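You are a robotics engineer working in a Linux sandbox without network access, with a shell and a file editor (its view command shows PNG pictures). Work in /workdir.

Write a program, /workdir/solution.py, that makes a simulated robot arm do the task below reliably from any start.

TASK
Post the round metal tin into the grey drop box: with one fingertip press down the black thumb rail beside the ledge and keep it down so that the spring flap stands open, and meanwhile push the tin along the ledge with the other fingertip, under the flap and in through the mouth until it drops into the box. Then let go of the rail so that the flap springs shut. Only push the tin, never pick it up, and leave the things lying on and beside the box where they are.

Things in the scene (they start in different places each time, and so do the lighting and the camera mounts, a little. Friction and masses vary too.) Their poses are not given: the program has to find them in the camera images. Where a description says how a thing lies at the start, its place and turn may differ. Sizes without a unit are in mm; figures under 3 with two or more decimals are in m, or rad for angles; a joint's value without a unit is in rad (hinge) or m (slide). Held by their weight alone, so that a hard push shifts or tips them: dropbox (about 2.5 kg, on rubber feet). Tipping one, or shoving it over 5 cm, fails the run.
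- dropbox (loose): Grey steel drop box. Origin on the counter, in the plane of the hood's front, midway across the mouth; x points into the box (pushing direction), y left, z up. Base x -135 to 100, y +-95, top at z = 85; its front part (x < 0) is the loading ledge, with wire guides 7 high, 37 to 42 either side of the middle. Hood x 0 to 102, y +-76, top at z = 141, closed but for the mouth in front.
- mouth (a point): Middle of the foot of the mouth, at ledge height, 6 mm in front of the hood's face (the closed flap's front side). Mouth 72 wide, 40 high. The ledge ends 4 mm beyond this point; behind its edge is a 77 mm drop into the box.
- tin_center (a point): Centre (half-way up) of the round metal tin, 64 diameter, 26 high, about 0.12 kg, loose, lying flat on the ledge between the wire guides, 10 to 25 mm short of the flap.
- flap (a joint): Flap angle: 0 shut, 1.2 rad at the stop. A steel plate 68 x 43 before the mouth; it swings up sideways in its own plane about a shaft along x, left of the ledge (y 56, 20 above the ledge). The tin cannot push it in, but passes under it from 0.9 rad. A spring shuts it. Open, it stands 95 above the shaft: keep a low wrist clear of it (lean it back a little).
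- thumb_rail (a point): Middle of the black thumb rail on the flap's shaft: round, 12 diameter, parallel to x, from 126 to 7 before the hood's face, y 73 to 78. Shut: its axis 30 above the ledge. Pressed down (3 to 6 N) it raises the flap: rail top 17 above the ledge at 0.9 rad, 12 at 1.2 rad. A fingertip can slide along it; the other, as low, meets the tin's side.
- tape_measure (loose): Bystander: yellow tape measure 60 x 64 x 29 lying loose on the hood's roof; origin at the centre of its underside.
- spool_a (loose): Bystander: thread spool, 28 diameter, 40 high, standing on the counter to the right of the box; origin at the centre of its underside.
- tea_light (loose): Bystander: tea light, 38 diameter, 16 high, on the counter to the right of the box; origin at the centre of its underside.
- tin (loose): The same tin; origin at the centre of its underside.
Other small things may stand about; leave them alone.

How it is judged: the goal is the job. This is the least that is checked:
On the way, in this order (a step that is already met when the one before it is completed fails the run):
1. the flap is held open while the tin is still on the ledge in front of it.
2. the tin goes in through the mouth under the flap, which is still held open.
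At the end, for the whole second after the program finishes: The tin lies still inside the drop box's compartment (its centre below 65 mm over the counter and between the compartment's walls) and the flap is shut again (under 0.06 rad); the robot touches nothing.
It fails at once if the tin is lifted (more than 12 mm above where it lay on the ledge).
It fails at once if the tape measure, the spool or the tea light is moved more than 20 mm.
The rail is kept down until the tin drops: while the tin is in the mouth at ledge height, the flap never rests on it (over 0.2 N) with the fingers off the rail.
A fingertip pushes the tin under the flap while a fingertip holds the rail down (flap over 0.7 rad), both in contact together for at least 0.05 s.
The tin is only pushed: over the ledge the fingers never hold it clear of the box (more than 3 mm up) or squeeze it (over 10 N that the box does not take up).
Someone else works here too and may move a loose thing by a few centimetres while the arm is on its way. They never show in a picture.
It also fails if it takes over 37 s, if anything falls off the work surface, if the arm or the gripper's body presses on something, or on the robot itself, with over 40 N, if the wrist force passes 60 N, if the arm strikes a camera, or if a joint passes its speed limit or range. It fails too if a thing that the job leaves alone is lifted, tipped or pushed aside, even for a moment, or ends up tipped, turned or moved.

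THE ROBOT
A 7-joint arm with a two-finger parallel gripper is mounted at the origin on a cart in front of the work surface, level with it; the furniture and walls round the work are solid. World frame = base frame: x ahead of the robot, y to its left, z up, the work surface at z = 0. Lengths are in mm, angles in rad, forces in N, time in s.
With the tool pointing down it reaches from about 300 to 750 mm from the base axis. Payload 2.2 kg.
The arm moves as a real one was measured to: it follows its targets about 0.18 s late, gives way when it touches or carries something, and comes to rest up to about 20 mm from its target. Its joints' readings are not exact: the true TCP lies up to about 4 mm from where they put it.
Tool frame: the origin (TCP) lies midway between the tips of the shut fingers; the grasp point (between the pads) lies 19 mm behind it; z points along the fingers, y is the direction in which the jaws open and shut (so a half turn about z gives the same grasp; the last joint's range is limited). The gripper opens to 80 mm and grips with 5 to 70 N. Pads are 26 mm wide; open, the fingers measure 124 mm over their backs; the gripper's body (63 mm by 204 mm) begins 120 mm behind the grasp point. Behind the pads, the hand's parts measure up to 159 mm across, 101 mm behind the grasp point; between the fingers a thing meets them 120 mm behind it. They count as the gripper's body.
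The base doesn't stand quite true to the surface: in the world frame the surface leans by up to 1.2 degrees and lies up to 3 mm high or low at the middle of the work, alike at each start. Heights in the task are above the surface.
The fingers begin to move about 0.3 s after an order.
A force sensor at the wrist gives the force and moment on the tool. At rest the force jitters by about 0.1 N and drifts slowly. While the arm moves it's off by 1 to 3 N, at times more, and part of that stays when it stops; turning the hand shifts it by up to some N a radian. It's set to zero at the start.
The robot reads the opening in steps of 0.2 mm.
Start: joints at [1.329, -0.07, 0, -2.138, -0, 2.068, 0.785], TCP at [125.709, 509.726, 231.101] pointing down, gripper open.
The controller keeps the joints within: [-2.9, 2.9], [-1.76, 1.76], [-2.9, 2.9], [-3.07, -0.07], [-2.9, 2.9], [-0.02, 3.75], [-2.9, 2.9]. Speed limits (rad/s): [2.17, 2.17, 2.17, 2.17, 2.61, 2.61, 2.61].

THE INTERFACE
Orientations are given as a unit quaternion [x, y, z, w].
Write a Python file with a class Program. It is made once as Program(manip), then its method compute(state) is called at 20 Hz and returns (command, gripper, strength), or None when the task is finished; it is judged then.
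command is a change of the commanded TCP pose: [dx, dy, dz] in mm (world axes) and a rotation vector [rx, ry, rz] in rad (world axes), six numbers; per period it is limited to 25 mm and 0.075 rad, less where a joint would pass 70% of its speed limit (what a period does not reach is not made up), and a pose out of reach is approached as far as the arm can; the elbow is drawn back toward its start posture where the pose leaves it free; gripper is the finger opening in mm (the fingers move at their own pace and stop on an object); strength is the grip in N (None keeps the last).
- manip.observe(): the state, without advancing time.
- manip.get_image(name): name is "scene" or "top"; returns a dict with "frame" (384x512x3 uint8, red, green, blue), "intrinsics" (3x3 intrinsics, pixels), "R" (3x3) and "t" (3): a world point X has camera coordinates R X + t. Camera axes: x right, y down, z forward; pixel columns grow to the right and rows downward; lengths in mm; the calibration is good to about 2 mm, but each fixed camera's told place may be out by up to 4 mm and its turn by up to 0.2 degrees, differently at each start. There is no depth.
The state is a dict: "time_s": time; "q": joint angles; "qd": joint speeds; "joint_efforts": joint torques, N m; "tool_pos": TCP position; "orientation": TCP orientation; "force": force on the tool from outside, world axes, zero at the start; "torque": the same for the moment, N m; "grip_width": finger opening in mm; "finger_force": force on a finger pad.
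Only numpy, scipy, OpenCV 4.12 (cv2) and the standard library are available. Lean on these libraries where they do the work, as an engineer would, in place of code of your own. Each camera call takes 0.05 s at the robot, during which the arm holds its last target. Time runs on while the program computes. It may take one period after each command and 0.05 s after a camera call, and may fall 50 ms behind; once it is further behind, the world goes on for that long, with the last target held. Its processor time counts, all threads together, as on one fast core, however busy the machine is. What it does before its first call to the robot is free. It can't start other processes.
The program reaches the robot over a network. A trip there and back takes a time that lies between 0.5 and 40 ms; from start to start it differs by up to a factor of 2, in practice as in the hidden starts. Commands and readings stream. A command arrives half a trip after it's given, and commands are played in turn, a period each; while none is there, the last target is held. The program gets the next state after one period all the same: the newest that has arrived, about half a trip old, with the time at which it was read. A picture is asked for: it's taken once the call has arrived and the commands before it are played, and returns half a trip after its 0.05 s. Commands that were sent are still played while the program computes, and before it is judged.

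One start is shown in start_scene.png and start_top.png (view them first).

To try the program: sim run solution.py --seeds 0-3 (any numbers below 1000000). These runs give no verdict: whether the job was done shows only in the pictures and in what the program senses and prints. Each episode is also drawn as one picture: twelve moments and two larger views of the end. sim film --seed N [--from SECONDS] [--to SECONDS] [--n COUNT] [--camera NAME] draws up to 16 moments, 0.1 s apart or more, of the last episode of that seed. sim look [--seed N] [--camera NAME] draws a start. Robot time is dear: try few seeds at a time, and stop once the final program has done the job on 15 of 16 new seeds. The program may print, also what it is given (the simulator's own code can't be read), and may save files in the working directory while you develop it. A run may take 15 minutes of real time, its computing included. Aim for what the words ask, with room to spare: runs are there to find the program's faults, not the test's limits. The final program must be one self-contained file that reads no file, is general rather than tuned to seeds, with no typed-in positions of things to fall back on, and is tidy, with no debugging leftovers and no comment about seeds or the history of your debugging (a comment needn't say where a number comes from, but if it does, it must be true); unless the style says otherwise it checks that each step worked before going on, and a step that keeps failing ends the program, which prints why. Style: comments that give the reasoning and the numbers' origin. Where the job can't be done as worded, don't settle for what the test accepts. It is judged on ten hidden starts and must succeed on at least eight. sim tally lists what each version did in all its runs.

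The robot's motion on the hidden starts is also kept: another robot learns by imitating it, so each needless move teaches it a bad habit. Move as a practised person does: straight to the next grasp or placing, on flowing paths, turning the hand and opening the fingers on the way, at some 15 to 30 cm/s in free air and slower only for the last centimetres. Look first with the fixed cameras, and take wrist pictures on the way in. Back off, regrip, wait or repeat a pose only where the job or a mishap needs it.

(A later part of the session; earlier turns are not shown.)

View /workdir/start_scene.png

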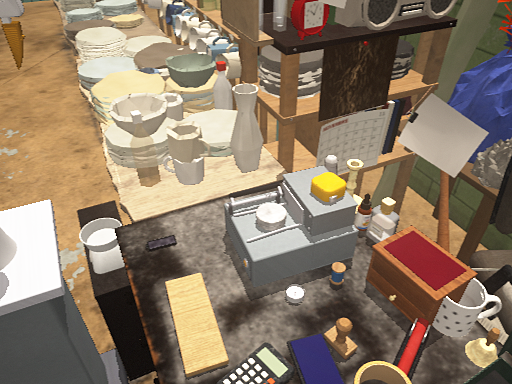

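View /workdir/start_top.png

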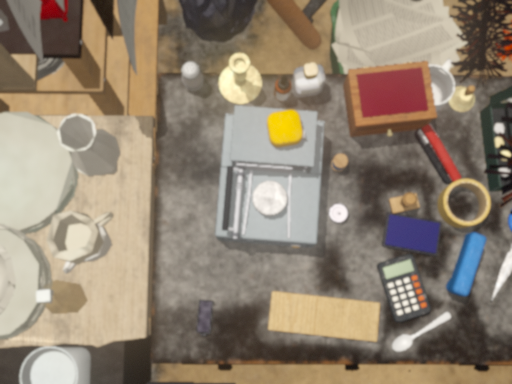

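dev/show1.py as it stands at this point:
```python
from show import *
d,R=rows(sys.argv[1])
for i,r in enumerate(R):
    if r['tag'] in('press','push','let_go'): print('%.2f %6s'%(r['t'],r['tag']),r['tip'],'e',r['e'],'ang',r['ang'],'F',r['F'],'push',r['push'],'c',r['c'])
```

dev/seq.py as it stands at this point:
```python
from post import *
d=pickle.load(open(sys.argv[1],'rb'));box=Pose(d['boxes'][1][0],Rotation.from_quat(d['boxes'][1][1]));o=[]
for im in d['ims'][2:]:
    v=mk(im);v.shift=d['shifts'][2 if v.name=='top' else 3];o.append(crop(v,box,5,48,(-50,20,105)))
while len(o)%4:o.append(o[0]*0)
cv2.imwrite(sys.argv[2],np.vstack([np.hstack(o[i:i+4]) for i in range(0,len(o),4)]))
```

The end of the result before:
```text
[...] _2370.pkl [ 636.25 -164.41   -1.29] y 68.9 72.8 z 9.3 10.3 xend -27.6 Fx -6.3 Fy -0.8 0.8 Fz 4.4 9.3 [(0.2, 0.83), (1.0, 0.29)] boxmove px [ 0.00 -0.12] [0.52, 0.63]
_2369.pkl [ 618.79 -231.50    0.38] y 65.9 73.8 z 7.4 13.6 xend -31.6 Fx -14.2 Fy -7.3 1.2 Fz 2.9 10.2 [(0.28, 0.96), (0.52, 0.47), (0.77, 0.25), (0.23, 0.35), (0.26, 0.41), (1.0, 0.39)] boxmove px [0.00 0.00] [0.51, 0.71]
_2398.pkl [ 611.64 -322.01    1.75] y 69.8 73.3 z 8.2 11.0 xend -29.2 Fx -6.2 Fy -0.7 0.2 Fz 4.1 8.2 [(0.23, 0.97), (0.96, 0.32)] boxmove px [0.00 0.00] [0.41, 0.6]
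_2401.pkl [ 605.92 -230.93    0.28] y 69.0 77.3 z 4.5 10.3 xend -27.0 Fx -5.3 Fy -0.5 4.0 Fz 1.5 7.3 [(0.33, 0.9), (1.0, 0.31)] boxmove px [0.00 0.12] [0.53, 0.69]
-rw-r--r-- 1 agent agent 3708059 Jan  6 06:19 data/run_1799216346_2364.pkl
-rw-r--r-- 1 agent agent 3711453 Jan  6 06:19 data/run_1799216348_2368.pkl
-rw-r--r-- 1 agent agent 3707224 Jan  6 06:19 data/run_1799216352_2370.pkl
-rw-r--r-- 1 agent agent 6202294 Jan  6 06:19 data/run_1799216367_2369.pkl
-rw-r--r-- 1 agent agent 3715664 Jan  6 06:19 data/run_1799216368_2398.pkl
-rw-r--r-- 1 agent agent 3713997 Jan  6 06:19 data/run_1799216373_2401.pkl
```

```bash
cd /workdir && python3 dev/show1.py data/run_1799216367_2369.pkl | cut -c1-175
```

```bash
cd /workdir && python3 dev/show1.py data/run_1799216373_2401.pkl | cut -c1-175;  python3 dev/show1.py data/run_1799216346_2364.pkl | cut -c1-175
```

```bash
cd /workdir && python3 dev/seq.py data/run_1799216367_2369.pkl /tmp/s9.png; sim look --help 2>&1 | head -20
```

```text
5.80  press [-64.6  69.0  41.3] e [ 2.5 -1.6  0.0] ang [-29.7  -1.2  -0.1] F [ 0.1  0.0 -0.2] push [-90.4  -2.6  41.7] c [4.0 2.7 2.0]
5.85  press [-64.3  69.2  40.7] e [ 2.8 -1.4 -0.5] ang [-29.7  -0.9  -0.0] F [-0.3  0.4 -0.4] push [-90.2  -2.4  40.9] c [5.3 2.3 1.1]
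5.90  press [-64.2  69.3  40.2] e [ 2.9 -1.2 -0.8] ang [-29.7  -0.7  -0.0] F [-0.2  0.3 -0.4] push [-90.0  -2.3  40.4] c [6.3 2.0 0.4]
5.95  press [-64.1  69.5  39.9] e [ 3.0 -1.1 -0.9] ang [-29.7  -0.6  -0.0] F [-0.1  0.3  0.1] push [-89.9  -2.2  40.0] c [5.3 2.1 0.3]
6.00  press [-64.1  69.8  39.6] e [ 3.0 -0.7 -0.7] ang [-29.6  -0.6  -0.0] F [-0.5  0.4  0.0] push [-89.9  -1.8  39.8] c [ 3.2  2.0 -1.9]
6.05  press [-64.2  70.2  39.3] e [ 3.0 -0.3 -0.2] ang [-29.6  -0.6   0.0] F [-0.2  0.7  0.1] push [-89.9  -1.4  39.5] c [ 1.0  1.9 -4.6]
6.10  press [-64.3  70.6  39.1] e [ 2.9 -0.0  0.4] ang [-29.6  -0.5   0.0] F [-0.3  0.5  0.1] push [-90.0  -1.1  39.2] c [-1.2  1.9 -7.3]
6.15  press [-64.4  70.8  38.5] e [2.7 0.2 1.1] ang [-29.6  -0.5   0.0] F [-0.4  0.4  0.3] push [-90.1  -0.8  38.6] c [-2.4  2.0 -7.7]
6.20  press [-64.9  71.0  37.4] e [2.2 0.3 1.2] ang [-29.6  -0.4  -0.0] F [-0.1  0.6  0.0] push [-90.6  -0.7  37.5] c [-2.9  1.8 -7.7]
6.25  press [-66.0  71.2  35.5] e [1.2 0.3 0.5] ang [-29.6  -0.2  -0.1] F [0.0 0.5 0.4] push [-91.7  -0.5  35.6] c [-3.0  1.7 -7.7]
6.30  press [-66.9  71.2  33.1] e [ 0.2  0.1 -0.6] ang [-29.6  -0.0  -0.1] F [0.6 0.6 2.4] push [-92.6  -0.5  33.3] c [-3.1  1.5 -7.5]
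6.35  press [-66.8  71.6  31.4] e [ 0.4  0.3 -1.1] ang [-29.5  -0.0  -0.1] F [0.3 1.5 2.9] push [-92.5  -0.1  31.6] c [-3.1  0.9 -7.3]
6.40  press [-66.8  72.5  30.1] e [ 0.4  0.9 -1.2] ang [-29.4  -0.0  -0.1] F [0.4 1.6 2.6] push [-92.4   0.8  30.3] c [-3.2  0.4 -7.2]
6.45  press [-66.8  73.5  29.1] e [ 0.4  1.6 -1.0] ang [-29.4  -0.0  -0.1] F [0.7 1.4 2.4] push [-92.3   1.7  29.3] c [-3.3  0.1 -7.0]
6.50  press [-66.9  74.1  28.1] e [ 0.4  2.0 -0.8] ang [-29.3  -0.0  -0.1] F [1.1 1.7 2.7] push [-92.3   2.4  28.2] c [-3.3 -0.4 -6.9]
6.55  press [-66.9  74.3  27.1] e [ 0.4  2.0 -0.6] ang [-29.4  -0.0  -0.1] F [0.7 1.8 2.7] push [-92.4   2.6  27.3] c [-3.4 -0.9 -6.8]
6.60  press [-66.9  74.5  26.3] e [ 0.3  1.9 -0.3] ang [-29.5  -0.0  -0.1] F [0.4 1.9 2.6] push [-92.5   2.8  26.4] c [-3.4 -1.1 -6.7]
6.65  press [-66.9  74.7  25.4] e [0.2 1.9 0.0] ang [-29.6  -0.0  -0.1] F [0.4 2.2 2.8] push [-92.6   3.1  25.5] c [-3.4 -1.6 -6.6]
6.70  press [-66.8  75.0  24.5] e [0.2 2.0 0.3] ang [-29.7  -0.0  -0.0] F [0.8 1.9 2.6] push [-92.7   3.4  24.6] c [-3.5 -1.9 -6.6]
6.75  press [-66.9  75.2  23.5] e [0.1 2.0 0.6] ang [-29.8  -0.0  -0.0] F [0.6 2.0 2.4] push [-92.9   3.6  23.6] c [-3.5 -2.2 -6.5]
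6.80  press [-66.9  75.3  22.6] e [0.1 2.1 0.8] ang [-29.8  -0.0  -0.0] F [0.5 2.1 2.6] push [-92.9   3.8  22.6] c [-3.6 -2.6 -6.5]
6.85  press [-67.0  75.3  21.6] e [0.1 2.1 1.0] ang [-29.8  -0.0  -0.0] F [0.5 2.3 2.8] push [-93.0   3.8  21.6] c [-3.6 -3.0 -6.5]
6.90  press [-67.0  75.2  20.5] e [0.0 2.2 1.1] ang [-29.8  -0.0   0.0] F [0.8 2.5 2.9] push [-93.0   3.7  20.5] c [-3.6 -3.5 -6.4]
6.95  press [-67.0  75.1  19.4] e [-0.0  2.3  1.2] ang [-29.8  -0.0   0.0] F [0.5 2.4 2.9] push [-93.0   3.6  19.4] c [-3.6 -3.9 -6.4]
7.00  press [-67.1  75.0  18.3] e [-0.1  2.4  1.2] ang [-29.9  -0.0   0.0] F [-0.0  2.5  2.9] push [-93.1   3.5  18.2] c [-3.6 -4.3 -6.4]
7.05  press [-67.1  74.7  17.1] e [-0.1  2.3  1.2] ang [-29.9   0.0   0.0] F [0.4 2.7 2.7] push [-93.2   3.2  17.0] c [-3.7 -4.7 -6.4]
7.10  press [-67.2  74.3  15.8] e [-0.3  2.1  1.2] ang [-29.9   0.0   0.0] F [0.6 2.4 2.6] push [-93.4   2.8  15.7] c [-3.7 -5.0 -6.5]
7.15   push [-67.3  73.8  14.5] e [-0.5  1.2 -0.9] ang [-30.0   0.0   0.0] F [0.5 2.1 2.5] push [-93.5   2.4  14.5] c [-1.9 -5.5 -6.1]
7.28   push [-67.4  72.6  11.2] e [-0.6  0.9 -1.0] ang [-30.1   0.1   0.0] F [0.3 2.5 2.4] push [-93.8   1.2  11.2] c [ 0.9 -6.0 -5.0]
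7.33   push [-67.4  72.2  10.2] e [-0.6  0.8 -0.9] ang [-30.1   0.1   0.0] F [0.5 2.2 2.7] push [-93.8   0.9  10.2] c [ 3.7 -6.3 -3.8]
7.38   push [-67.4  72.0   9.4] e [-0.7  0.7 -0.8] ang [-30.2   0.1   0.0] F [0.5 2.0 2.7] push [-93.8   0.6   9.4] c [ 3.3 -6.0 -3.2]
7.43   push [-67.4  71.8   9.0] e [-0.9  0.6 -0.6] ang [-30.2   0.1   0.0] F [0.3 2.2 2.8] push [-93.8   0.4   8.9] c [ 1.8 -5.7 -2.7]
7.48   push [-67.2  71.7   8.9] e [-1.2  0.6 -0.3] ang [-30.2   0.1   0.0] F [-0.7  2.1  2.4] push [-93.6   0.3   8.8] c [ 2.1 -5.6 -2.4]
7.53   push [-66.3  71.7   9.1] e [-1.1  0.6  0.1] ang [-30.2   0.0   0.0] F [-1.7  2.0  2.7] push [-92.8   0.3   9.1] c [ 3.2 -5.7 -2.1]
7.58   push [-65.2  71.5   9.3] e [-1.2  0.4  0.3] ang [-30.2  -0.0   0.1] F [-2.3  1.5  3.1] push [-91.7   0.1   9.2] c [ 4.2 -5.5 -1.9]
7.63   push [-64.3  71.2   9.4] e [-1.9  0.2  0.4] ang [-30.2   0.0   0.1] F [-2.8  1.5  2.8] push [-90.8  -0.1   9.4] c [ 5.1 -5.6 -1.7]
7.68   push [-63.1  70.8   9.7] e [-2.6 -0.2  0.6] ang [-30.2   0.1   0.0] F [-2.9  1.2  3.0] push [-89.6  -0.5   9.6] c [ 5.7 -5.6 -1.5]
7.73   push [-61.1  70.4  10.0] e [-2.9 -0.7  1.0] ang [-30.2   0.1   0.0] F [-2.6  1.0  3.2] push [-87.7  -1.0   9.9] c [ 5.8 -5.6 -1.6]
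7.78   push [-58.5  70.0  10.5] e [-2.6 -1.0  1.5] ang [-30.2   0.0   0.1] F [-2.9  0.9  2.9] push [-85.0  -1.4  10.4] c [ 6.0 -5.6 -1.7]
7.83   push [-55.8  69.6  10.9] e [-2.3 -1.4  1.8] ang [-30.2  -0.0   0.1] F [-2.3  1.0  2.4] push [-82.3  -1.8  10.8] c [ 5.7 -5.4 -1.9]
7.88   push [-53.0  69.3  11.1] e [-1.9 -1.7  2.0] ang [-30.1  -0.1   0.1] F [-3.1  0.5  2.5] push [-79.4  -2.1  11.0] c [ 6.1 -5.0 -1.9]
7.93   push [-50.4  69.1  11.2] e [-1.5 -1.9  2.1] ang [-29.9  -0.1   0.1] F [-2.7  0.5  3.0] push [-76.4  -2.4  11.1] c [ 5.8 -4.7 -2.1]
7.98   push [-47.9  68.9  11.2] e [-1.2 -2.2  2.1] ang [-29.5  -0.2   0.1] F [-2.8  0.4  3.0] push [-73.5  -2.8  11.0] c [ 5.8 -4.3 -2.2]
8.03   push [-45.7  68.6  11.0] e [-1.1 -2.6  1.9] ang [-29.1  -0.2   0.1] F [-2.7 -0.2  2.9] push [-70.8  -3.3  10.9] c [ 5.6 -3.7 -2.3]
8.08   push [-43.5  68.3  10.9] e [-1.0 -2.9  1.8] ang [-28.7  -0.2   0.1] F [-2.5  0.1  3.4] push [-68.1  -3.7  10.8] c [ 5.3 -3.3 -2.5]
8.13   push [-41.5  68.0  10.8] e [-1.0 -3.2  1.7] ang [-28.3  -0.2   0.1] F [-3.0 -0.1  3.3] push [-65.6  -4.2  10.7] c [ 5.5 -2.9 -2.5]
8.18   push [-39.6  67.8  10.6] e [-1.0 -3.4  1.6] ang [-27.8  -0.1   0.1] F [-3.1 -0.6  3.5] push [-63.1  -4.5  10.6] c [ 5.5 -2.3 -2.6]
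8.23   push [-37.8  67.7  10.5] e [-1.2 -3.5  1.5] ang [-27.4  -0.1   0.0] F [-2.6 -0.5  3.3] push [-60.8  -4.9  10.5] c [ 5.1 -1.8 -2.7]
8.28   push [-36.2  67.6  10.5] e [-1.3 -3.6  1.5] ang [-26.8  -0.1  -0.0] F [-3.0 -1.1  3.7] push [-58.5  -5.2  10.6] c [ 5.2 -1.1 -2.8]
8.33   push [-34.8  67.5  10.5] e [-1.6 -3.6  1.5] ang [-26.2  -0.1  -0.1] F [-3.9 -0.9  4.1] push [-56.3  -5.5  10.6] c [ 5.6 -0.7 -3.2]
8.38   push [-34.0  67.6  10.3] e [-2.4 -3.5  1.4] ang [-25.5   0.0  -0.1] F [-3.8 -1.0  3.5] push [-54.6  -5.7  10.4] c [ 6.1 -0.2 -2.9]
8.43   push [-32.7  66.6  10.5] e [-2.4 -4.5  1.7] ang [-24.7  -0.1  -0.3] F [-4.4  1.0  3.2] push [-52.2  -6.9  10.9] c [ 6.8 -0.5 -2.4]
8.48   push [-32.6  66.4  10.7] e [-3.6 -4.7  1.9] ang [-23.7   0.1  -0.4] F [-5.1 -2.3  4.8] push [-50.8  -7.5  11.1] c [ 7.2  1.0 -3.6]
8.53   push [-32.0  66.5  10.9] e [-4.1 -4.7  2.2] ang [-22.7   0.1  -0.4] F [-5.9 -2.6  5.4] push [-48.9  -7.7  11.4] c [ 7.8  2.1 -4.8]
8.58   push [-31.9  66.4  10.9] e [-5.0 -4.8  2.2] ang [-21.7   0.2  -0.4] F [-6.0 -2.0  5.0] push [-47.5  -8.1  11.4] c [ 8.6  2.7 -4.9]
8.63   push [-31.5  66.3  11.0] e [-5.5 -4.8  2.2] ang [-20.6   0.3  -0.4] F [-6.1 -1.9  4.9] push [-45.8  -8.5  11.4] c [ 9.4  3.2 -5.0]
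8.68   push [-30.6  66.3  10.9] e [-5.3 -4.8  2.1] ang [-19.6   0.3  -0.4] F [-4.6 -2.6  4.8] push [-43.6  -8.7  11.3] c [ 9.0  4.0 -5.3]
8.73   push [-29.2  66.2  10.9] e [-4.5 -4.9  2.1] ang [-18.6   0.2  -0.3] F [-4.2 -3.0  4.8] push [-40.8  -9.0  11.3] c [ 8.9  4.9 -5.9]
8.78   push [-27.6  66.0  10.8] e [-3.3 -5.1  2.0] ang [-17.5   0.1  -0.3] F [-4.7 -3.2  4.4] push [-37.7  -9.4  11.2] c [ 9.2  5.8 -5.5]
8.83   push [-27.0  66.0  10.2] e [-2.9 -5.1  1.4] ang [-16.4   0.1  -0.3] F [-6.6 -3.7  6.9] push [-35.6  -9.7  10.6] c [ 9.8  6.7 -7.6]
8.88   push [-26.9  65.9   9.7] e [-3.4 -5.1  1.0] ang [-15.4   0.2  -0.3] F [-6.2 -3.2  6.5] push [-34.3  -9.8  10.2] c [10.2  7.3 -8.2]
8.93   push [-26.8  65.9   9.6] e [-4.0 -5.2  0.8] ang [-14.8   0.2  -0.3] F [-7.1 -3.8  6.6] push [-33.4 -10.0   9.9] c [11.2  8.1 -8.5]
8.98   push [-26.8  65.9   9.5] e [-4.9 -5.1  0.7] ang [-14.5   0.4  -0.3] F [-7.7 -4.1  6.7] push [-32.9 -10.0   9.8] c [12.3  8.9 -8.8]
9.03   push [-26.7  65.9   9.4] e [-5.9 -5.1  0.6] ang [-14.3   0.5  -0.4] F [-8.7 -4.5  7.2] push [-32.6 -10.0   9.7] c [13.7  9.7 -9.2]
9.08   push [-26.6  66.0   9.1] e [-7.0 -5.1  0.4] ang [-14.2   0.6  -0.4] F [-9.5 -4.8  8.0] push [-32.5  -9.9   9.5] c [15.4 10.5 -9.2]
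9.13   push [-26.6  66.0   8.8] e [-8.0 -5.1  0.2] ang [-14.2   0.7  -0.5] F [-10.3  -5.3   8.5] push [-32.3  -9.9   9.3] c [17.3 11.4 -8.9]
9.18   push [-26.5  65.9   8.7] e [-8.9 -5.2 -0.0] ang [-14.1   0.8  -0.5] F [-11.1  -5.1   9.1] push [-32.1 -10.0   9.2] c [19.3 12.0 -8.5]
9.23   push [-26.3  65.9   8.6] e [-9.7 -5.2 -0.1] ang [-14.0   0.9  -0.6] F [-11.9  -5.5   9.5] push [-31.9 -10.0   9.1] c [12.6 13.8 -7.5]
9.28   push [-26.2  65.9   8.5] e [-10.5  -5.2  -0.1] ang [-14.0   1.0  -0.6] F [-13.0  -5.7   9.5] push [-31.7 -10.0   9.1] c [ -2.6  14.5 -11.2]
9.33   push [-26.0  65.9   8.5] e [-11.3  -5.1  -0.0] ang [-13.9   1.1  -0.7] F [-14.2  -5.7   9.6] push [-31.5 -10.0   9.2] c [ -1.5  15.1 -11.0]
9.38   push [-26.3  65.9   8.4] e [-10.0  -5.2  -0.2] ang [-13.9   1.2  -0.7] F [-12.6  -6.0  10.0] push [-31.6 -10.0   9.0] c [ -0.3  15.8 -10.7]
9.43   push [-27.1  66.0   7.9] e [-9.0 -5.1 -0.6] ang [-13.7   1.2  -0.7] F [-6.0 -6.7  9.3] push [-32.2  -9.9   8.6] c [  0.8  16.7 -10.5]
9.48   push [-27.1  65.9   7.5] e [-7.1 -5.2 -1.1] ang [-13.6   1.0  -0.7] F [-5.2 -6.9  9.9] push [-32.1 -10.0   8.2] c [  1.6  17.5 -10.3]
9.53   push [-27.1  65.9   7.4] e [-5.0 -5.2 -1.2] ang [-13.4   0.7  -0.6] F [-5.3 -6.9  9.9] push [-31.9 -10.1   8.0] c [  2.2  18.2 -10.0]
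9.58   push [-27.1  66.0   7.6] e [-2.6 -5.2 -1.1] ang [-13.4   0.5  -0.6] F [-5.6 -7.3  9.3] push [-31.7 -10.0   8.2] c [ 2.7 19.0 -9.8]
9.63 let_go [-27.1  66.2   7.7] e [-2.6 -5.0 -0.9] ang [-13.3   0.4  -0.6] F [-5.6 -7.5  9.0] push [-31.7  -9.8   8.4] c [ 8.1 13.0  5.0]
9.68 let_go [-27.0  66.2   7.9] e [-2.5 -4.9 -0.8] ang [-13.3   0.3  -0.5] F [-5.8 -7.8  8.8] push [-31.6  -9.7   8.5] c [ 7.6 13.1  5.0]
9.73 let_go [-27.0  66.4   7.9] e [-2.5 -4.8 -0.7] ang [-13.3   0.2  -0.5] F [-5.8 -8.1  8.9] push [-31.6  -9.6   8.6] c [ 6.2 13.4  5.3]
9.78 let_go [-26.7  66.1   8.4] e [-2.2 -5.1 -0.3] ang [-13.3   0.2  -0.5] F [-6.9 -6.4  6.5] push [-31.3  -9.9   9.0] c [ 3.7 13.8  5.8]
9.83 let_go [-26.6  66.3   9.4] e [-2.0 -4.9  0.6] ang [-13.2   0.1  -0.5] F [-8.2 -5.1  5.4] push [-31.1  -9.7  10.0] c [ 0.7 14.4  6.5]
9.88 let_go [-26.9  66.6  10.2] e [-2.2 -4.6  1.1] ang [-13.2   0.1  -0.5] F [-5.0 -6.3  0.8] push [-31.3  -9.4  10.8] c [ 0.3 14.4  6.3]
9.93 let_go [-27.1  66.6  10.4] e [-2.2 -4.6  0.7] ang [-13.2   0.1  -0.5] F [-3.7 -5.8 -0.3] push [-31.6  -9.4  11.0] c [ 0.0 14.5  6.1]
9.98 let_go [-27.1  66.6  10.4] e [-1.7 -4.6 -0.5] ang [-13.2   0.1  -0.5] F [-3.5 -5.9 -0.4] push [-31.6  -9.3  11.0] c [-0.3 14.6  6.0]
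10.03 let_go [-27.0  66.7  10.7] e [-0.9 -4.5 -2.1] ang [-13.2   0.0  -0.5] F [-3.9 -5.5 -1.2] push [-31.5  -9.3  11.3] c [-0.5 14.6  5.9]
10.08 let_go [-27.2  66.9  11.1] e [-0.0 -4.3 -4.4] ang [-13.2   0.0  -0.5] F [-3.8 -5.3 -1.5] push [-31.6  -9.1  11.8] c [-0.6 14.6  5.8]
10.13 let_go [-27.2  67.4  12.6] e [ 1.4 -3.8 -6.7] ang [-13.1  -0.1  -0.4] F [-2.9 -4.0 -1.3] push [-31.6  -8.6  13.1] c [-0.6 14.6  5.8]
10.18 let_go [-26.9  68.7  15.4] e [ 3.5 -2.5 -8.5] ang [-13.0  -0.2  -0.4] F [-1.3 -0.8 -1.3] push [-31.2  -7.3  16.0] c [-0.5 14.5  5.8]
10.23 let_go [-26.3  71.5  19.9] e [ 6.4  0.2 -9.4] ang [-12.8  -0.5  -0.3] F [-0.7  0.0 -1.2] push [-30.3  -4.5  20.4] c [-0.3 14.3  5.8]
10.28 let_go [-25.9  74.7  25.9] e [ 9.2  3.4 -9.4] ang [-12.6  -0.6  -0.1] F [-0.2  0.2 -0.8] push [-29.6  -1.3  26.2] c [-0.1 14.1  5.8]
10.33 let_go [-26.0  77.7  33.0] e [11.5  6.4 -8.6] ang [-12.4  -0.8   0.0] F [ 0.4  0.7 -1.1] push [-29.5   1.6  33.1] c [ 0.2 13.9  5.9]
10.38 let_go [-26.9  79.8  40.6] e [13.2  8.5 -7.1] ang [-12.3  -0.9   0.1] F [ 0.5  1.2 -0.2] push [-30.1   3.7  40.7] c [ 0.5 13.7  5.9]
10.43 let_go [-28.2  80.9  48.4] e [14.1  9.6 -5.2] ang [-12.2  -1.0   0.1] F [-0.1  0.4  0.2] push [-31.3   4.9  48.5] c [ 0.7 13.6  6.0]
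10.48 let_go [-29.9  81.3  55.9] e [14.4 10.0 -3.0] ang [-12.2  -1.1   0.2] F [-0.3  0.7  0.2] push [-33.0   5.2  56.0] c [ 0.9 13.5  6.1]
10.53 let_go [-31.8  81.4  62.7] e [14.4 10.1 -0.9] ang [-12.2  -1.2   0.2] F [-0.5  0.4  0.7] push [-34.9   5.4  62.7] c [ 1.0 13.4  6.2]
10.58 let_go [-33.5  81.4  68.4] e [14.0 10.0  1.1] ang [-12.2  -1.3   0.2] F [-0.4  0.4  0.5] push [-36.7   5.3  68.4] c [ 1.0 13.4  6.2]
10.63 let_go [-35.1  81.4  72.8] e [13.5 10.1  2.8] ang [-12.2  -1.3   0.2] F [-0.3  0.1  0.2] push [-38.3   5.4  72.9] c [ 1.0 13.4  6.1]
10.68 let_go [-36.4  81.5  75.9] e [13.0 10.1  4.0] ang [-12.2  -1.4   0.2] F [-0.5 -0.2  0.5] push [-39.6   5.4  76.0] c [ 1.0 13.4  6.1]
10.73 let_go [-37.3  81.5  77.9] e [12.5 10.1  4.7] ang [-12.3  -1.4   0.2] F [-0.3  0.2  0.6] push [-40.5   5.4  78.0] c [ 1.0 13.4  6.1]
13.70  press [-64.0  70.0  42.6] e [ 3.0 -0.6  0.4] ang [-29.7  -1.8   0.3] F [ 0.2 -0.0 -0.1] push [-89.9  -1.7  42.6] c [4.3 1.1 2.1]
13.75  press [-63.9  69.4  41.5] e [ 3.2 -1.2 -0.1] ang [-29.7  -1.3   0.3] F [ 0.1 -0.4 -0.3] push [-89.7  -2.2  41.5] c [5.6 1.3 1.3]
13.80  press [-63.8  69.2  40.8] e [ 3.3 -1.3 -0.7] ang [-29.6  -0.9   0.3] F [-0.0 -0.3 -0.0] push [-89.6  -2.4  40.6] c [6.6 1.5 0.6]
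13.85  press [-63.5  69.2  40.3] e [ 3.6 -1.3 -0.8] ang [-29.6  -0.8   0.3] F [ 0.1 -0.4  0.1] push [-89.3  -2.4  40.0] c [5.6 1.8 0.5]
13.90  press [-63.4  69.4  39.7] e [ 3.7 -1.1 -0.9] ang [-29.6  -0.7   0.4] F [ 0.0 -0.1  0.0] push [-89.2  -2.2  39.4] c [ 3.5  2.1 -1.7]
13.95  press [-63.5  69.6  39.3] e [ 3.6 -1.0 -0.6] ang [-29.7  -0.7   0.4] F [-0.3 -0.4  0.3] push [-89.3  -2.0  38.9] c [ 1.3  2.6 -4.3]
14.00  press [-63.7  69.7  38.7] e [ 3.4 -0.9 -0.1] ang [-29.7  -0.6   0.4] F [-0.4  0.0  0.2] push [-89.5  -1.9  38.4] c [-0.8  2.9 -6.9]
14.05  press [-63.9  69.7  38.1] e [ 3.2 -0.8  0.5] ang [-29.7  -0.6   0.4] F [-0.3 -0.0  0.3] push [-89.7  -1.9  37.8] c [-2.0  3.3 -7.3]
14.10  press [-64.3  69.8  37.1] e [ 2.7 -0.9  0.7] ang [-29.7  -0.5   0.3] F [-0.4  0.0  0.9] push [-90.2  -1.8  36.8] c [-2.7  3.6 -7.4]
14.15  press [-65.2  70.0  35.3] e [ 1.9 -0.8  0.1] ang [-29.7  -0.3   0.2] F [-0.1  0.1  0.9] push [-91.1  -1.6  35.0] c [-2.8  3.8 -7.3]
14.20  press [-66.8  70.3  32.8] e [ 0.3 -0.7 -1.1] ang [-29.7  -0.0   0.2] F [-0.3 -0.3  0.4] push [-92.6  -1.3  32.6] c [-2.8  4.2 -7.2]
14.25  press [-68.5  70.6  29.9] e [-1.4 -0.6 -2.7] ang [-29.7   0.2   0.1] F [-0.8 -0.0  0.1] push [-94.3  -1.0  29.8] c [-2.6  4.4 -6.9]
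14.30  press [-69.9  70.9  27.2] e [-2.8 -0.6 -4.2] ang [-29.6   0.5  -0.0] F [-0.6  0.0 -0.4] push [-95.7  -0.7  27.1] c [-2.3  4.5 -6.5]
14.35  press [-70.8  71.3  24.8] e [-3.7 -0.5 -5.3] ang [-29.6   0.6  -0.1] F [-0.2 -0.0 -0.4] push [-96.6  -0.4  24.8] c [-1.9  4.5 -6.1]
14.40  press [-71.4  71.6  22.9] e [-4.3 -0.5 -6.1] ang [-29.6   0.7  -0.1] F [-0.0 -0.5 -0.1] push [-97.1  -0.0  22.8] c [-1.5  4.7 -5.7]
14.45  press [-71.6  72.0  21.3] e [-4.5 -0.3 -6.4] ang [-29.6   0.7  -0.1] F [-0.3 -0.4  0.2] push [-97.3   0.3  21.3] c [-1.1  4.8 -5.2]
14.50  press [-71.5  72.4  20.2] e [-4.3 -0.2 -6.3] ang [-29.5   0.7  -0.1] F [-0.2 -0.4 -0.3] push [-97.2   0.8  20.2] c [-0.6  5.1 -4.8]
14.55  press [-71.3  72.9  19.3] e [-4.1  0.0 -6.0] ang [-29.5   0.7  -0.1] F [-0.3 -0.2  0.7] push [-96.9   1.2  19.3] c [-0.2  5.0 -4.4]
14.60  press [-71.0  73.3  18.8] e [-3.8  0.2 -5.3] ang [-29.5   0.6  -0.1] F [-0.9 -0.8  1.4] push [-96.5   1.6  18.7] c [ 0.2  5.1 -4.0]
14.65  press [-70.6  73.5  18.7] e [-3.4  0.2 -4.3] ang [-29.5   0.6  -0.0] F [-1.1 -1.0  1.8] push [-96.2   1.8  18.6] c [ 0.5  5.2 -3.7]
14.70  press [-70.5  73.5  18.6] e [-3.3  0.2 -3.2] ang [-29.5   0.5  -0.0] F [-1.2 -0.7  1.9] push [-96.0   1.8  18.5] c [ 0.8  5.2 -3.4]
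14.75  press [-70.3  73.5  18.6] e [-3.1  0.2 -2.0] ang [-29.5   0.5   0.0] F [-1.4 -0.8  2.1] push [-95.8   1.8  18.5] c [ 1.1  5.2 -3.2]
14.80  press [-70.2  73.5  18.4] e [-3.0  0.3 -1.0] ang [-29.5   0.5   0.0] F [-1.8 -0.6  2.2] push [-95.7   1.8  18.3] c [ 1.4  5.1 -3.1]
14.85  press [-70.1  73.5  18.1] e [-2.9  0.6 -0.1] ang [-29.5   0.4   0.0] F [-1.8 -0.7  2.9] push [-95.7   1.8  18.0] c [ 1.7  5.0 -3.0]
14.90  press [-70.0  73.5  17.8] e [-2.8  0.8  0.8] ang [-29.5   0.4   0.1] F [-2.0 -0.6  3.2] push [-95.6   1.8  17.6] c [ 1.9  4.9 -3.0]
14.95  press [-70.0  73.5  17.5] e [-2.8  1.0  1.6] ang [-29.5   0.3   0.1] F [-1.9 -0.8  2.9] push [-95.5   1.8  17.3] c [ 2.2  4.9 -3.0]
15.00  press [-69.9  73.5  16.8] e [-2.7  1.2  2.2] ang [-29.5   0.3   0.1] F [-2.1 -0.7  3.2] push [-95.5   1.8  16.6] c [ 2.4  4.7 -3.1]
15.05  press [-69.9  73.6  16.0] e [-2.6  1.5  2.6] ang [-29.5   0.3   0.1] F [-2.3 -1.0  3.4] push [-95.4   1.9  15.8] c [ 2.5  4.7 -3.4]
15.10   push [-69.7  73.6  15.2] e [-2.2  1.5  1.5] ang [-29.5   0.2   0.1] F [-2.4 -0.9  3.3] push [-95.3   1.9  15.0] c [ 5.5  4.5 -3.1]
15.23   push [-69.3  73.2  13.1] e [-2.1  1.5  1.9] ang [-29.5   0.2   0.1] F [-3.0 -1.5  4.2] push [-94.9   1.5  12.9] c [ 9.5  4.2 -2.4]
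15.28   push [-69.3  73.0  12.5] e [-2.2  1.5  2.2] ang [-29.5   0.2   0.1] F [-2.7 -1.4  4.0] push [-95.0   1.3  12.3] c [13.6  3.8 -1.2]
15.33   push [-69.3  72.8  12.2] e [-2.2  1.4  2.6] ang [-29.5   0.2   0.1] F [-3.2 -1.5  4.0] push [-95.0   1.1  12.0] c [15.0  3.8 -0.3]
15.38   push [-69.1  72.8  12.1] e [-2.3  1.4  2.9] ang [-29.5   0.2   0.2] F [-3.3 -1.4  4.0] push [-94.8   1.1  11.9] c [13.7  3.8 -0.0]
15.43   push [-68.8  72.7  12.2] e [-2.4  1.4  3.1] ang [-29.5   0.1   0.2] F [-3.7 -1.0  3.4] push [-94.4   1.1  12.0] c [14.0  3.5  0.6]
15.48   push [-67.3  72.6  12.6] e [-1.7  1.3  3.5] ang [-29.5   0.0   0.2] F [-3.2 -0.2  3.1] push [-92.9   0.9  12.4] c [14.2  2.9  0.7]
15.53   push [-64.7  72.5  13.4] e [-0.3  1.2  4.2] ang [-29.5  -0.1   0.3] F [-3.0  0.1  3.1] push [-90.3   0.8  13.0] c [13.9  2.4  0.3]
15.58   push [-61.5  72.6  13.9] e [1.3 1.3 4.7] ang [-29.4  -0.3   0.3] F [-2.9  0.2  3.5] push [-87.0   0.9  13.5] c [13.4  1.9 -0.0]
15.63   push [-57.9  72.6  14.4] e [3.0 1.3 5.1] ang [-29.4  -0.5   0.4] F [-2.5 -0.1  3.8] push [-83.4   0.9  14.0] c [12.4  1.7 -0.6]
15.68   push [-54.3  72.6  14.6] e [4.4 1.3 5.3] ang [-29.4  -0.6   0.5] F [-2.5  0.3  3.3] push [-79.8   0.9  14.1] c [11.6  1.5 -0.9]
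15.73   push [-50.9  72.4  14.5] e [5.5 1.1 5.2] ang [-29.3  -0.8   0.5] F [-2.4  0.4  3.7] push [-76.3   0.7  14.0] c [10.6  1.3 -1.4]
15.78   push [-48.0  72.2  14.2] e [6.0 0.9 4.8] ang [-29.3  -0.8   0.6] F [-2.9  0.1  3.8] push [-73.4   0.5  13.6] c [ 9.9  1.3 -1.9]
15.83   push [-45.7  72.0  13.6] e [5.9 0.7 4.2] ang [-29.3  -0.8   0.6] F [-2.8 -0.1  4.0] push [-71.1   0.2  13.0] c [ 9.0  1.4 -2.5]
15.88   push [-43.7  71.8  12.9] e [5.5 0.6 3.6] ang [-29.3  -0.7   0.5] F [-2.7 -0.2  3.5] push [-69.1   0.0  12.4] c [ 8.4  1.5 -2.3]
15.93   push [-42.2  71.6  12.2] e [4.7 0.4 2.9] ang [-29.3  -0.6   0.5] F [-2.9 -0.2  3.7] push [-67.5  -0.2  11.7] c [ 7.8  1.4 -2.4]
15.98   push [-40.6  71.4  11.7] e [3.9 0.4 2.4] ang [-29.3  -0.5   0.5] F [-2.9  0.1  3.8] push [-65.9  -0.3  11.2] c [ 7.2  1.3 -2.7]
16.03   push [-39.2  71.4  11.3] e [3.0 0.4 2.0] ang [-29.3  -0.4   0.4] F [-3.4 -0.8  4.0] push [-64.5  -0.4  10.8] c [ 7.0  1.4 -2.9]
16.08   push [-37.7  71.4  10.9] e [2.2 0.5 1.7] ang [-29.2  -0.3   0.4] F [-3.5 -0.2  4.0] push [-63.0  -0.4  10.5] c [ 6.7  1.1 -3.1]
16.13   push [-36.3  71.5  10.8] e [1.6 0.6 1.6] ang [-29.0  -0.3   0.4] F [-3.2  0.0  3.8] push [-61.4  -0.4  10.4] c [ 6.2  0.6 -3.1]
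16.18   push [-35.0  71.5  10.7] e [0.9 0.8 1.5] ang [-28.7  -0.2   0.3] F [-3.6 -0.1  3.9] push [-59.6  -0.5  10.4] c [ 6.1 -0.3 -3.2]
16.23   push [-33.6  71.7  10.8] e [0.5 0.9 1.5] ang [-28.2  -0.2   0.3] F [-3.1 -0.2  3.7] push [-57.6  -0.6  10.4] c [ 5.5 -1.2 -3.2]
16.28   push [-32.3  71.7  10.8] e [0.1 0.9 1.6] ang [-27.6  -0.1   0.3] F [-3.2 -0.0  4.2] push [-55.6  -0.8  10.4] c [ 4.9 -1.8 -3.6]
16.33   push [-31.1  71.7  10.7] e [-0.2  0.9  1.5] ang [-26.9  -0.1   0.3] F [-3.0 -0.1  4.0] push [-53.4  -1.1  10.4] c [ 4.4 -2.4 -3.7]
16.38   push [-30.0  71.5  10.6] e [-0.5  0.7  1.5] ang [-26.0  -0.1   0.3] F [-2.6  0.6  4.1] push [-51.2  -1.6  10.3] c [ 3.8 -3.3 -4.0]
16.43   push [-29.1  71.3  10.5] e [-0.9  0.5  1.4] ang [-25.0  -0.1   0.2] F [-3.5  0.8  4.2] push [-49.0  -2.1  10.3] c [ 4.0 -4.1 -4.0]
16.48   push [-28.6  71.1  10.2] e [-1.5  0.3  1.2] ang [-24.0  -0.0   0.1] F [-4.0  0.8  4.9] push [-47.2  -2.7  10.2] c [ 4.1 -4.7 -4.6]
16.53   push [-28.6  71.1  10.1] e [-2.3  0.2  1.1] ang [-22.8   0.0  -0.1] F [-4.0  0.8  5.4] push [-45.6  -3.1  10.2] c [ 4.1 -4.7 -5.5]
16.58   push [-28.4  71.0  10.2] e [-2.9  0.0  1.3] ang [-21.6   0.1  -0.2] F [-3.7  1.2  4.8] push [-43.9  -3.6  10.5] c [ 4.2 -4.9 -5.4]
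16.63   push [-27.9  70.7  10.4] e [-2.9 -0.3  1.7] ang [-20.4   0.0  -0.3] F [-3.5  1.0  4.8] push [-41.8  -4.1  10.9] c [ 4.2 -4.8 -5.4]
16.68   push [-27.6  70.6  10.4] e [-3.0 -0.4  1.7] ang [-19.2   0.0  -0.5] F [-4.1  1.1  5.3] push [-39.9  -4.5  11.0] c [ 4.9 -4.7 -6.1]
16.73   push [-27.6  70.6  10.1] e [-3.3 -0.4  1.5] ang [-17.9   0.1  -0.6] F [-4.6  0.7  6.4] push [-38.3  -4.8  10.9] c [ 5.2 -4.2 -7.4]
16.78   push [-27.5  70.6  10.1] e [-3.4 -0.5  1.6] ang [-16.7   0.1  -0.6] F [-4.9  0.3  6.7] push [-36.6  -5.0  11.0] c [ 5.6 -3.6 -8.3]
16.83   push [-27.3  70.5  10.3] e [-3.4 -0.6  1.7] ang [-15.6   0.1  -0.7] F [-4.3  0.5  6.4] push [-35.0  -5.2  11.1] c [ 5.6 -3.3 -8.6]
16.88   push [-27.0  70.5  10.3] e [-3.7 -0.6  1.7] ang [-14.8   0.1  -0.7] F [-4.8 -0.0  6.5] push [-33.6  -5.4  11.1] c [ 6.1 -2.8 -8.8]
16.93   push [-26.8  70.5  10.1] e [-4.2 -0.6  1.5] ang [-14.2   0.2  -0.7] F [-5.6 -0.2  7.5] push [-32.7  -5.4  10.9] c [ 6.7 -2.3 -9.9]
16.98   push [-26.7  70.3   9.9] e [-4.9 -0.8  1.3] ang [-13.9   0.3  -0.7] F [-6.4 -0.3  8.2] push [-32.1  -5.6  10.7] c [ 8.1 -1.9 -9.8]
17.03   push [-26.5  70.4   9.9] e [-5.8 -0.8  1.3] ang [-13.7   0.5  -0.7] F [-7.0 -0.0  8.5] push [-31.7  -5.6  10.7] c [-2.2 -0.7 -8.4]
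17.08   push [-26.4  70.2  10.0] e [-6.7 -0.9  1.4] ang [-13.5   0.6  -0.7] F [-7.4  0.0  8.9] push [-31.3  -5.7  10.8] c [ -8.0  -1.1 -11.0]
17.13   push [-26.2  70.2   9.9] e [-7.5 -1.0  1.4] ang [-13.4   0.7  -0.7] F [-7.9 -0.1  9.3] push [-30.9  -5.8  10.7] c [ -7.3  -0.8 -10.8]
17.18   push [-26.2  70.2   9.7] e [-6.7 -1.0  1.2] ang [-13.3   0.7  -0.7] F [-7.3 -0.2 10.2] push [-30.8  -5.8  10.5] c [ -6.5  -0.5 -10.6]
17.23   push [-27.1  70.2   9.4] e [-6.6 -1.0  0.9] ang [-13.2   0.8  -0.7] F [-3.9 -0.0 10.0] push [-31.6  -5.8  10.2] c [ -5.7  -0.3 -10.3]
17.28   push [-27.4  70.0   9.4] e [-5.7 -1.2  0.8] ang [-13.1   0.7  -0.7] F [-2.9  0.4  9.9] push [-31.8  -6.0  10.2] c [ -5.1  -0.2 -10.1]
17.33   push [-27.5  70.0   9.4] e [-4.4 -1.2  0.8] ang [-13.1   0.6  -0.7] F [-2.9  0.4  9.5] push [-31.8  -6.0  10.2] c [-4.5 -0.0 -9.8]
17.38   push [-27.4  70.1   9.4] e [-2.8 -1.1  0.9] ang [-13.0   0.5  -0.7] F [-3.1  0.2  9.3] push [-31.6  -5.9  10.2] c [-4.0  0.4 -9.6]
17.43 let_go [-27.4  70.1   9.5] e [-2.7 -1.1  0.9] ang [-13.0   0.4  -0.7] F [-3.2  0.1  9.4] push [-31.6  -5.9  10.3] c [1.5 0.7 4.9]
17.48 let_go [-27.3  70.1   9.5] e [-2.6 -1.1  0.9] ang [-13.0   0.4  -0.7] F [-3.3  0.4  9.6] push [-31.5  -5.9  10.3] c [0.9 1.0 5.0]
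17.53 let_go [-27.3  70.0   9.5] e [-2.6 -1.2  0.9] ang [-12.9   0.4  -0.7] F [-3.3  0.3  9.5] push [-31.4  -6.0  10.3] c [-0.4  1.4  5.2]
17.58 let_go [-27.0  70.1  10.0] e [-2.2 -1.1  1.4] ang [-12.9   0.3  -0.7] F [-4.0  0.3  7.2] push [-31.0  -5.9  10.8] c [-2.9  2.0  5.7]
17.63 let_go [-26.5  70.2  11.1] e [-1.7 -1.0  2.5] ang [-12.8   0.2  -0.6] F [-3.1  0.3  3.4] push [-30.5  -5.8  11.9] c [-5.9  2.7  6.4]
17.68 let_go [-26.2  70.4  12.1] e [-1.3 -0.8  3.1] ang [-12.8   0.1  -0.6] F [-3.2  0.6  3.5] push [-30.2  -5.6  12.8] c [-6.2  3.2  6.2]
17.73 let_go [-25.9  70.9  12.8] e [-0.8 -0.4  3.2] ang [-12.8   0.1  -0.5] F [-2.8  0.5  3.5] push [-29.9  -5.1  13.5] c [-6.5  3.8  6.0]
17.78 let_go [-25.7  71.0  13.7] e [-0.1 -0.2  2.9] ang [-12.9  -0.0  -0.5] F [-2.5  0.3  3.3] push [-29.7  -5.0  14.4] c [-6.8  4.2  5.9]
17.83 let_go [-25.4  71.2  15.0] e [ 0.9 -0.0  2.2] ang [-12.9  -0.1  -0.4] F [-2.1  0.3  2.5] push [-29.5  -4.8  15.5] c [-7.0  4.2  5.8]
17.88 let_go [-25.2  71.5  16.8] e [2.1 0.2 1.2] ang [-13.0  -0.2  -0.3] F [-1.5  0.2  2.0] push [-29.4  -4.6  17.3] c [-7.1  4.3  5.7]
17.93 let_go [-25.3  71.7  19.3] e [ 3.4  0.5 -0.1] ang [-13.0  -0.3  -0.2] F [-1.0  0.0  1.9] push [-29.6  -4.3  19.6] c [-7.1  4.3  5.6]
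17.98 let_go [-25.6  71.6  22.8] e [ 4.8  0.4 -1.3] ang [-13.1  -0.4  -0.1] F [-0.1 -0.0  1.3] push [-30.0  -4.4  23.0] c [-6.9  4.3  5.6]
18.03 let_go [-26.0  70.9  27.2] e [ 6.5 -0.3 -2.2] ang [-13.2  -0.5  -0.1] F [ 0.5 -1.6  0.5] push [-30.4  -5.1  27.5] c [-6.7  4.3  5.6]
18.08 let_go [-26.8  69.7  32.5] e [ 7.9 -1.5 -2.8] ang [-13.2  -0.7  -0.1] F [ 0.1 -2.0  0.4] push [-31.3  -6.3  32.8] c [-6.5  4.3  5.7]
18.13 let_go [-28.4  68.9  38.1] e [ 8.6 -2.3 -3.3] ang [-13.3  -0.7  -0.1] F [-0.5 -1.0 -0.3] push [-33.0  -7.1  38.4] c [-6.1  4.3  5.8]
18.18 let_go [-30.6  68.9  44.1] e [ 8.7 -2.3 -3.5] ang [-13.3  -0.6  -0.0] F [-0.5 -0.2  0.1] push [-35.3  -7.1  44.3] c [-5.8  4.4  5.9]
18.23 let_go [-33.1  69.3  50.2] e [ 8.5 -1.9 -3.3] ang [-13.3  -0.6  -0.0] F [-0.6 -0.1  0.4] push [-37.7  -6.7  50.3] c [-5.6  4.4  6.0]
18.28 let_go [-35.3  69.6  56.3] e [ 8.4 -1.6 -2.5] ang [-13.3  -0.5   0.0] F [-0.1  0.3  0.7] push [-39.9  -6.4  56.4] c [-5.4  4.4  6.1]
18.33 let_go [-37.4  69.9  62.0] e [ 8.0 -1.3 -1.4] ang [-13.3  -0.5   0.0] F [-0.7 -0.2  0.9] push [-42.0  -6.1  62.1] c [-5.2  4.4  6.2]
18.38 let_go [-39.1  70.2  67.2] e [ 7.7 -1.0  0.0] ang [-13.3  -0.6   0.1] F [-0.7 -0.2  1.0] push [-43.7  -5.8  67.3] c [-5.2  4.5  6.2]
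18.43 let_go [-40.6  70.4  71.5] e [ 7.3 -0.8  1.5] ang [-13.3  -0.6   0.1] F [-0.6 -0.6  0.8] push [-45.2  -5.6  71.5] c [-5.2  4.5  6.2]
18.48 let_go [-41.7  70.6  74.7] e [ 7.0 -0.6  2.8] ang [-13.3  -0.7   0.1] F [-0.4 -0.1  0.8] push [-46.3  -5.4  74.7] c [-5.2  4.5  6.1]
18.53 let_go [-42.6  70.8  76.7] e [ 6.5 -0.4  3.6] ang [-13.3  -0.7   0.1] F [-0.6 -0.3  0.9] push [-47.2  -5.2  76.7] c [-5.2  4.6  6.1]
```

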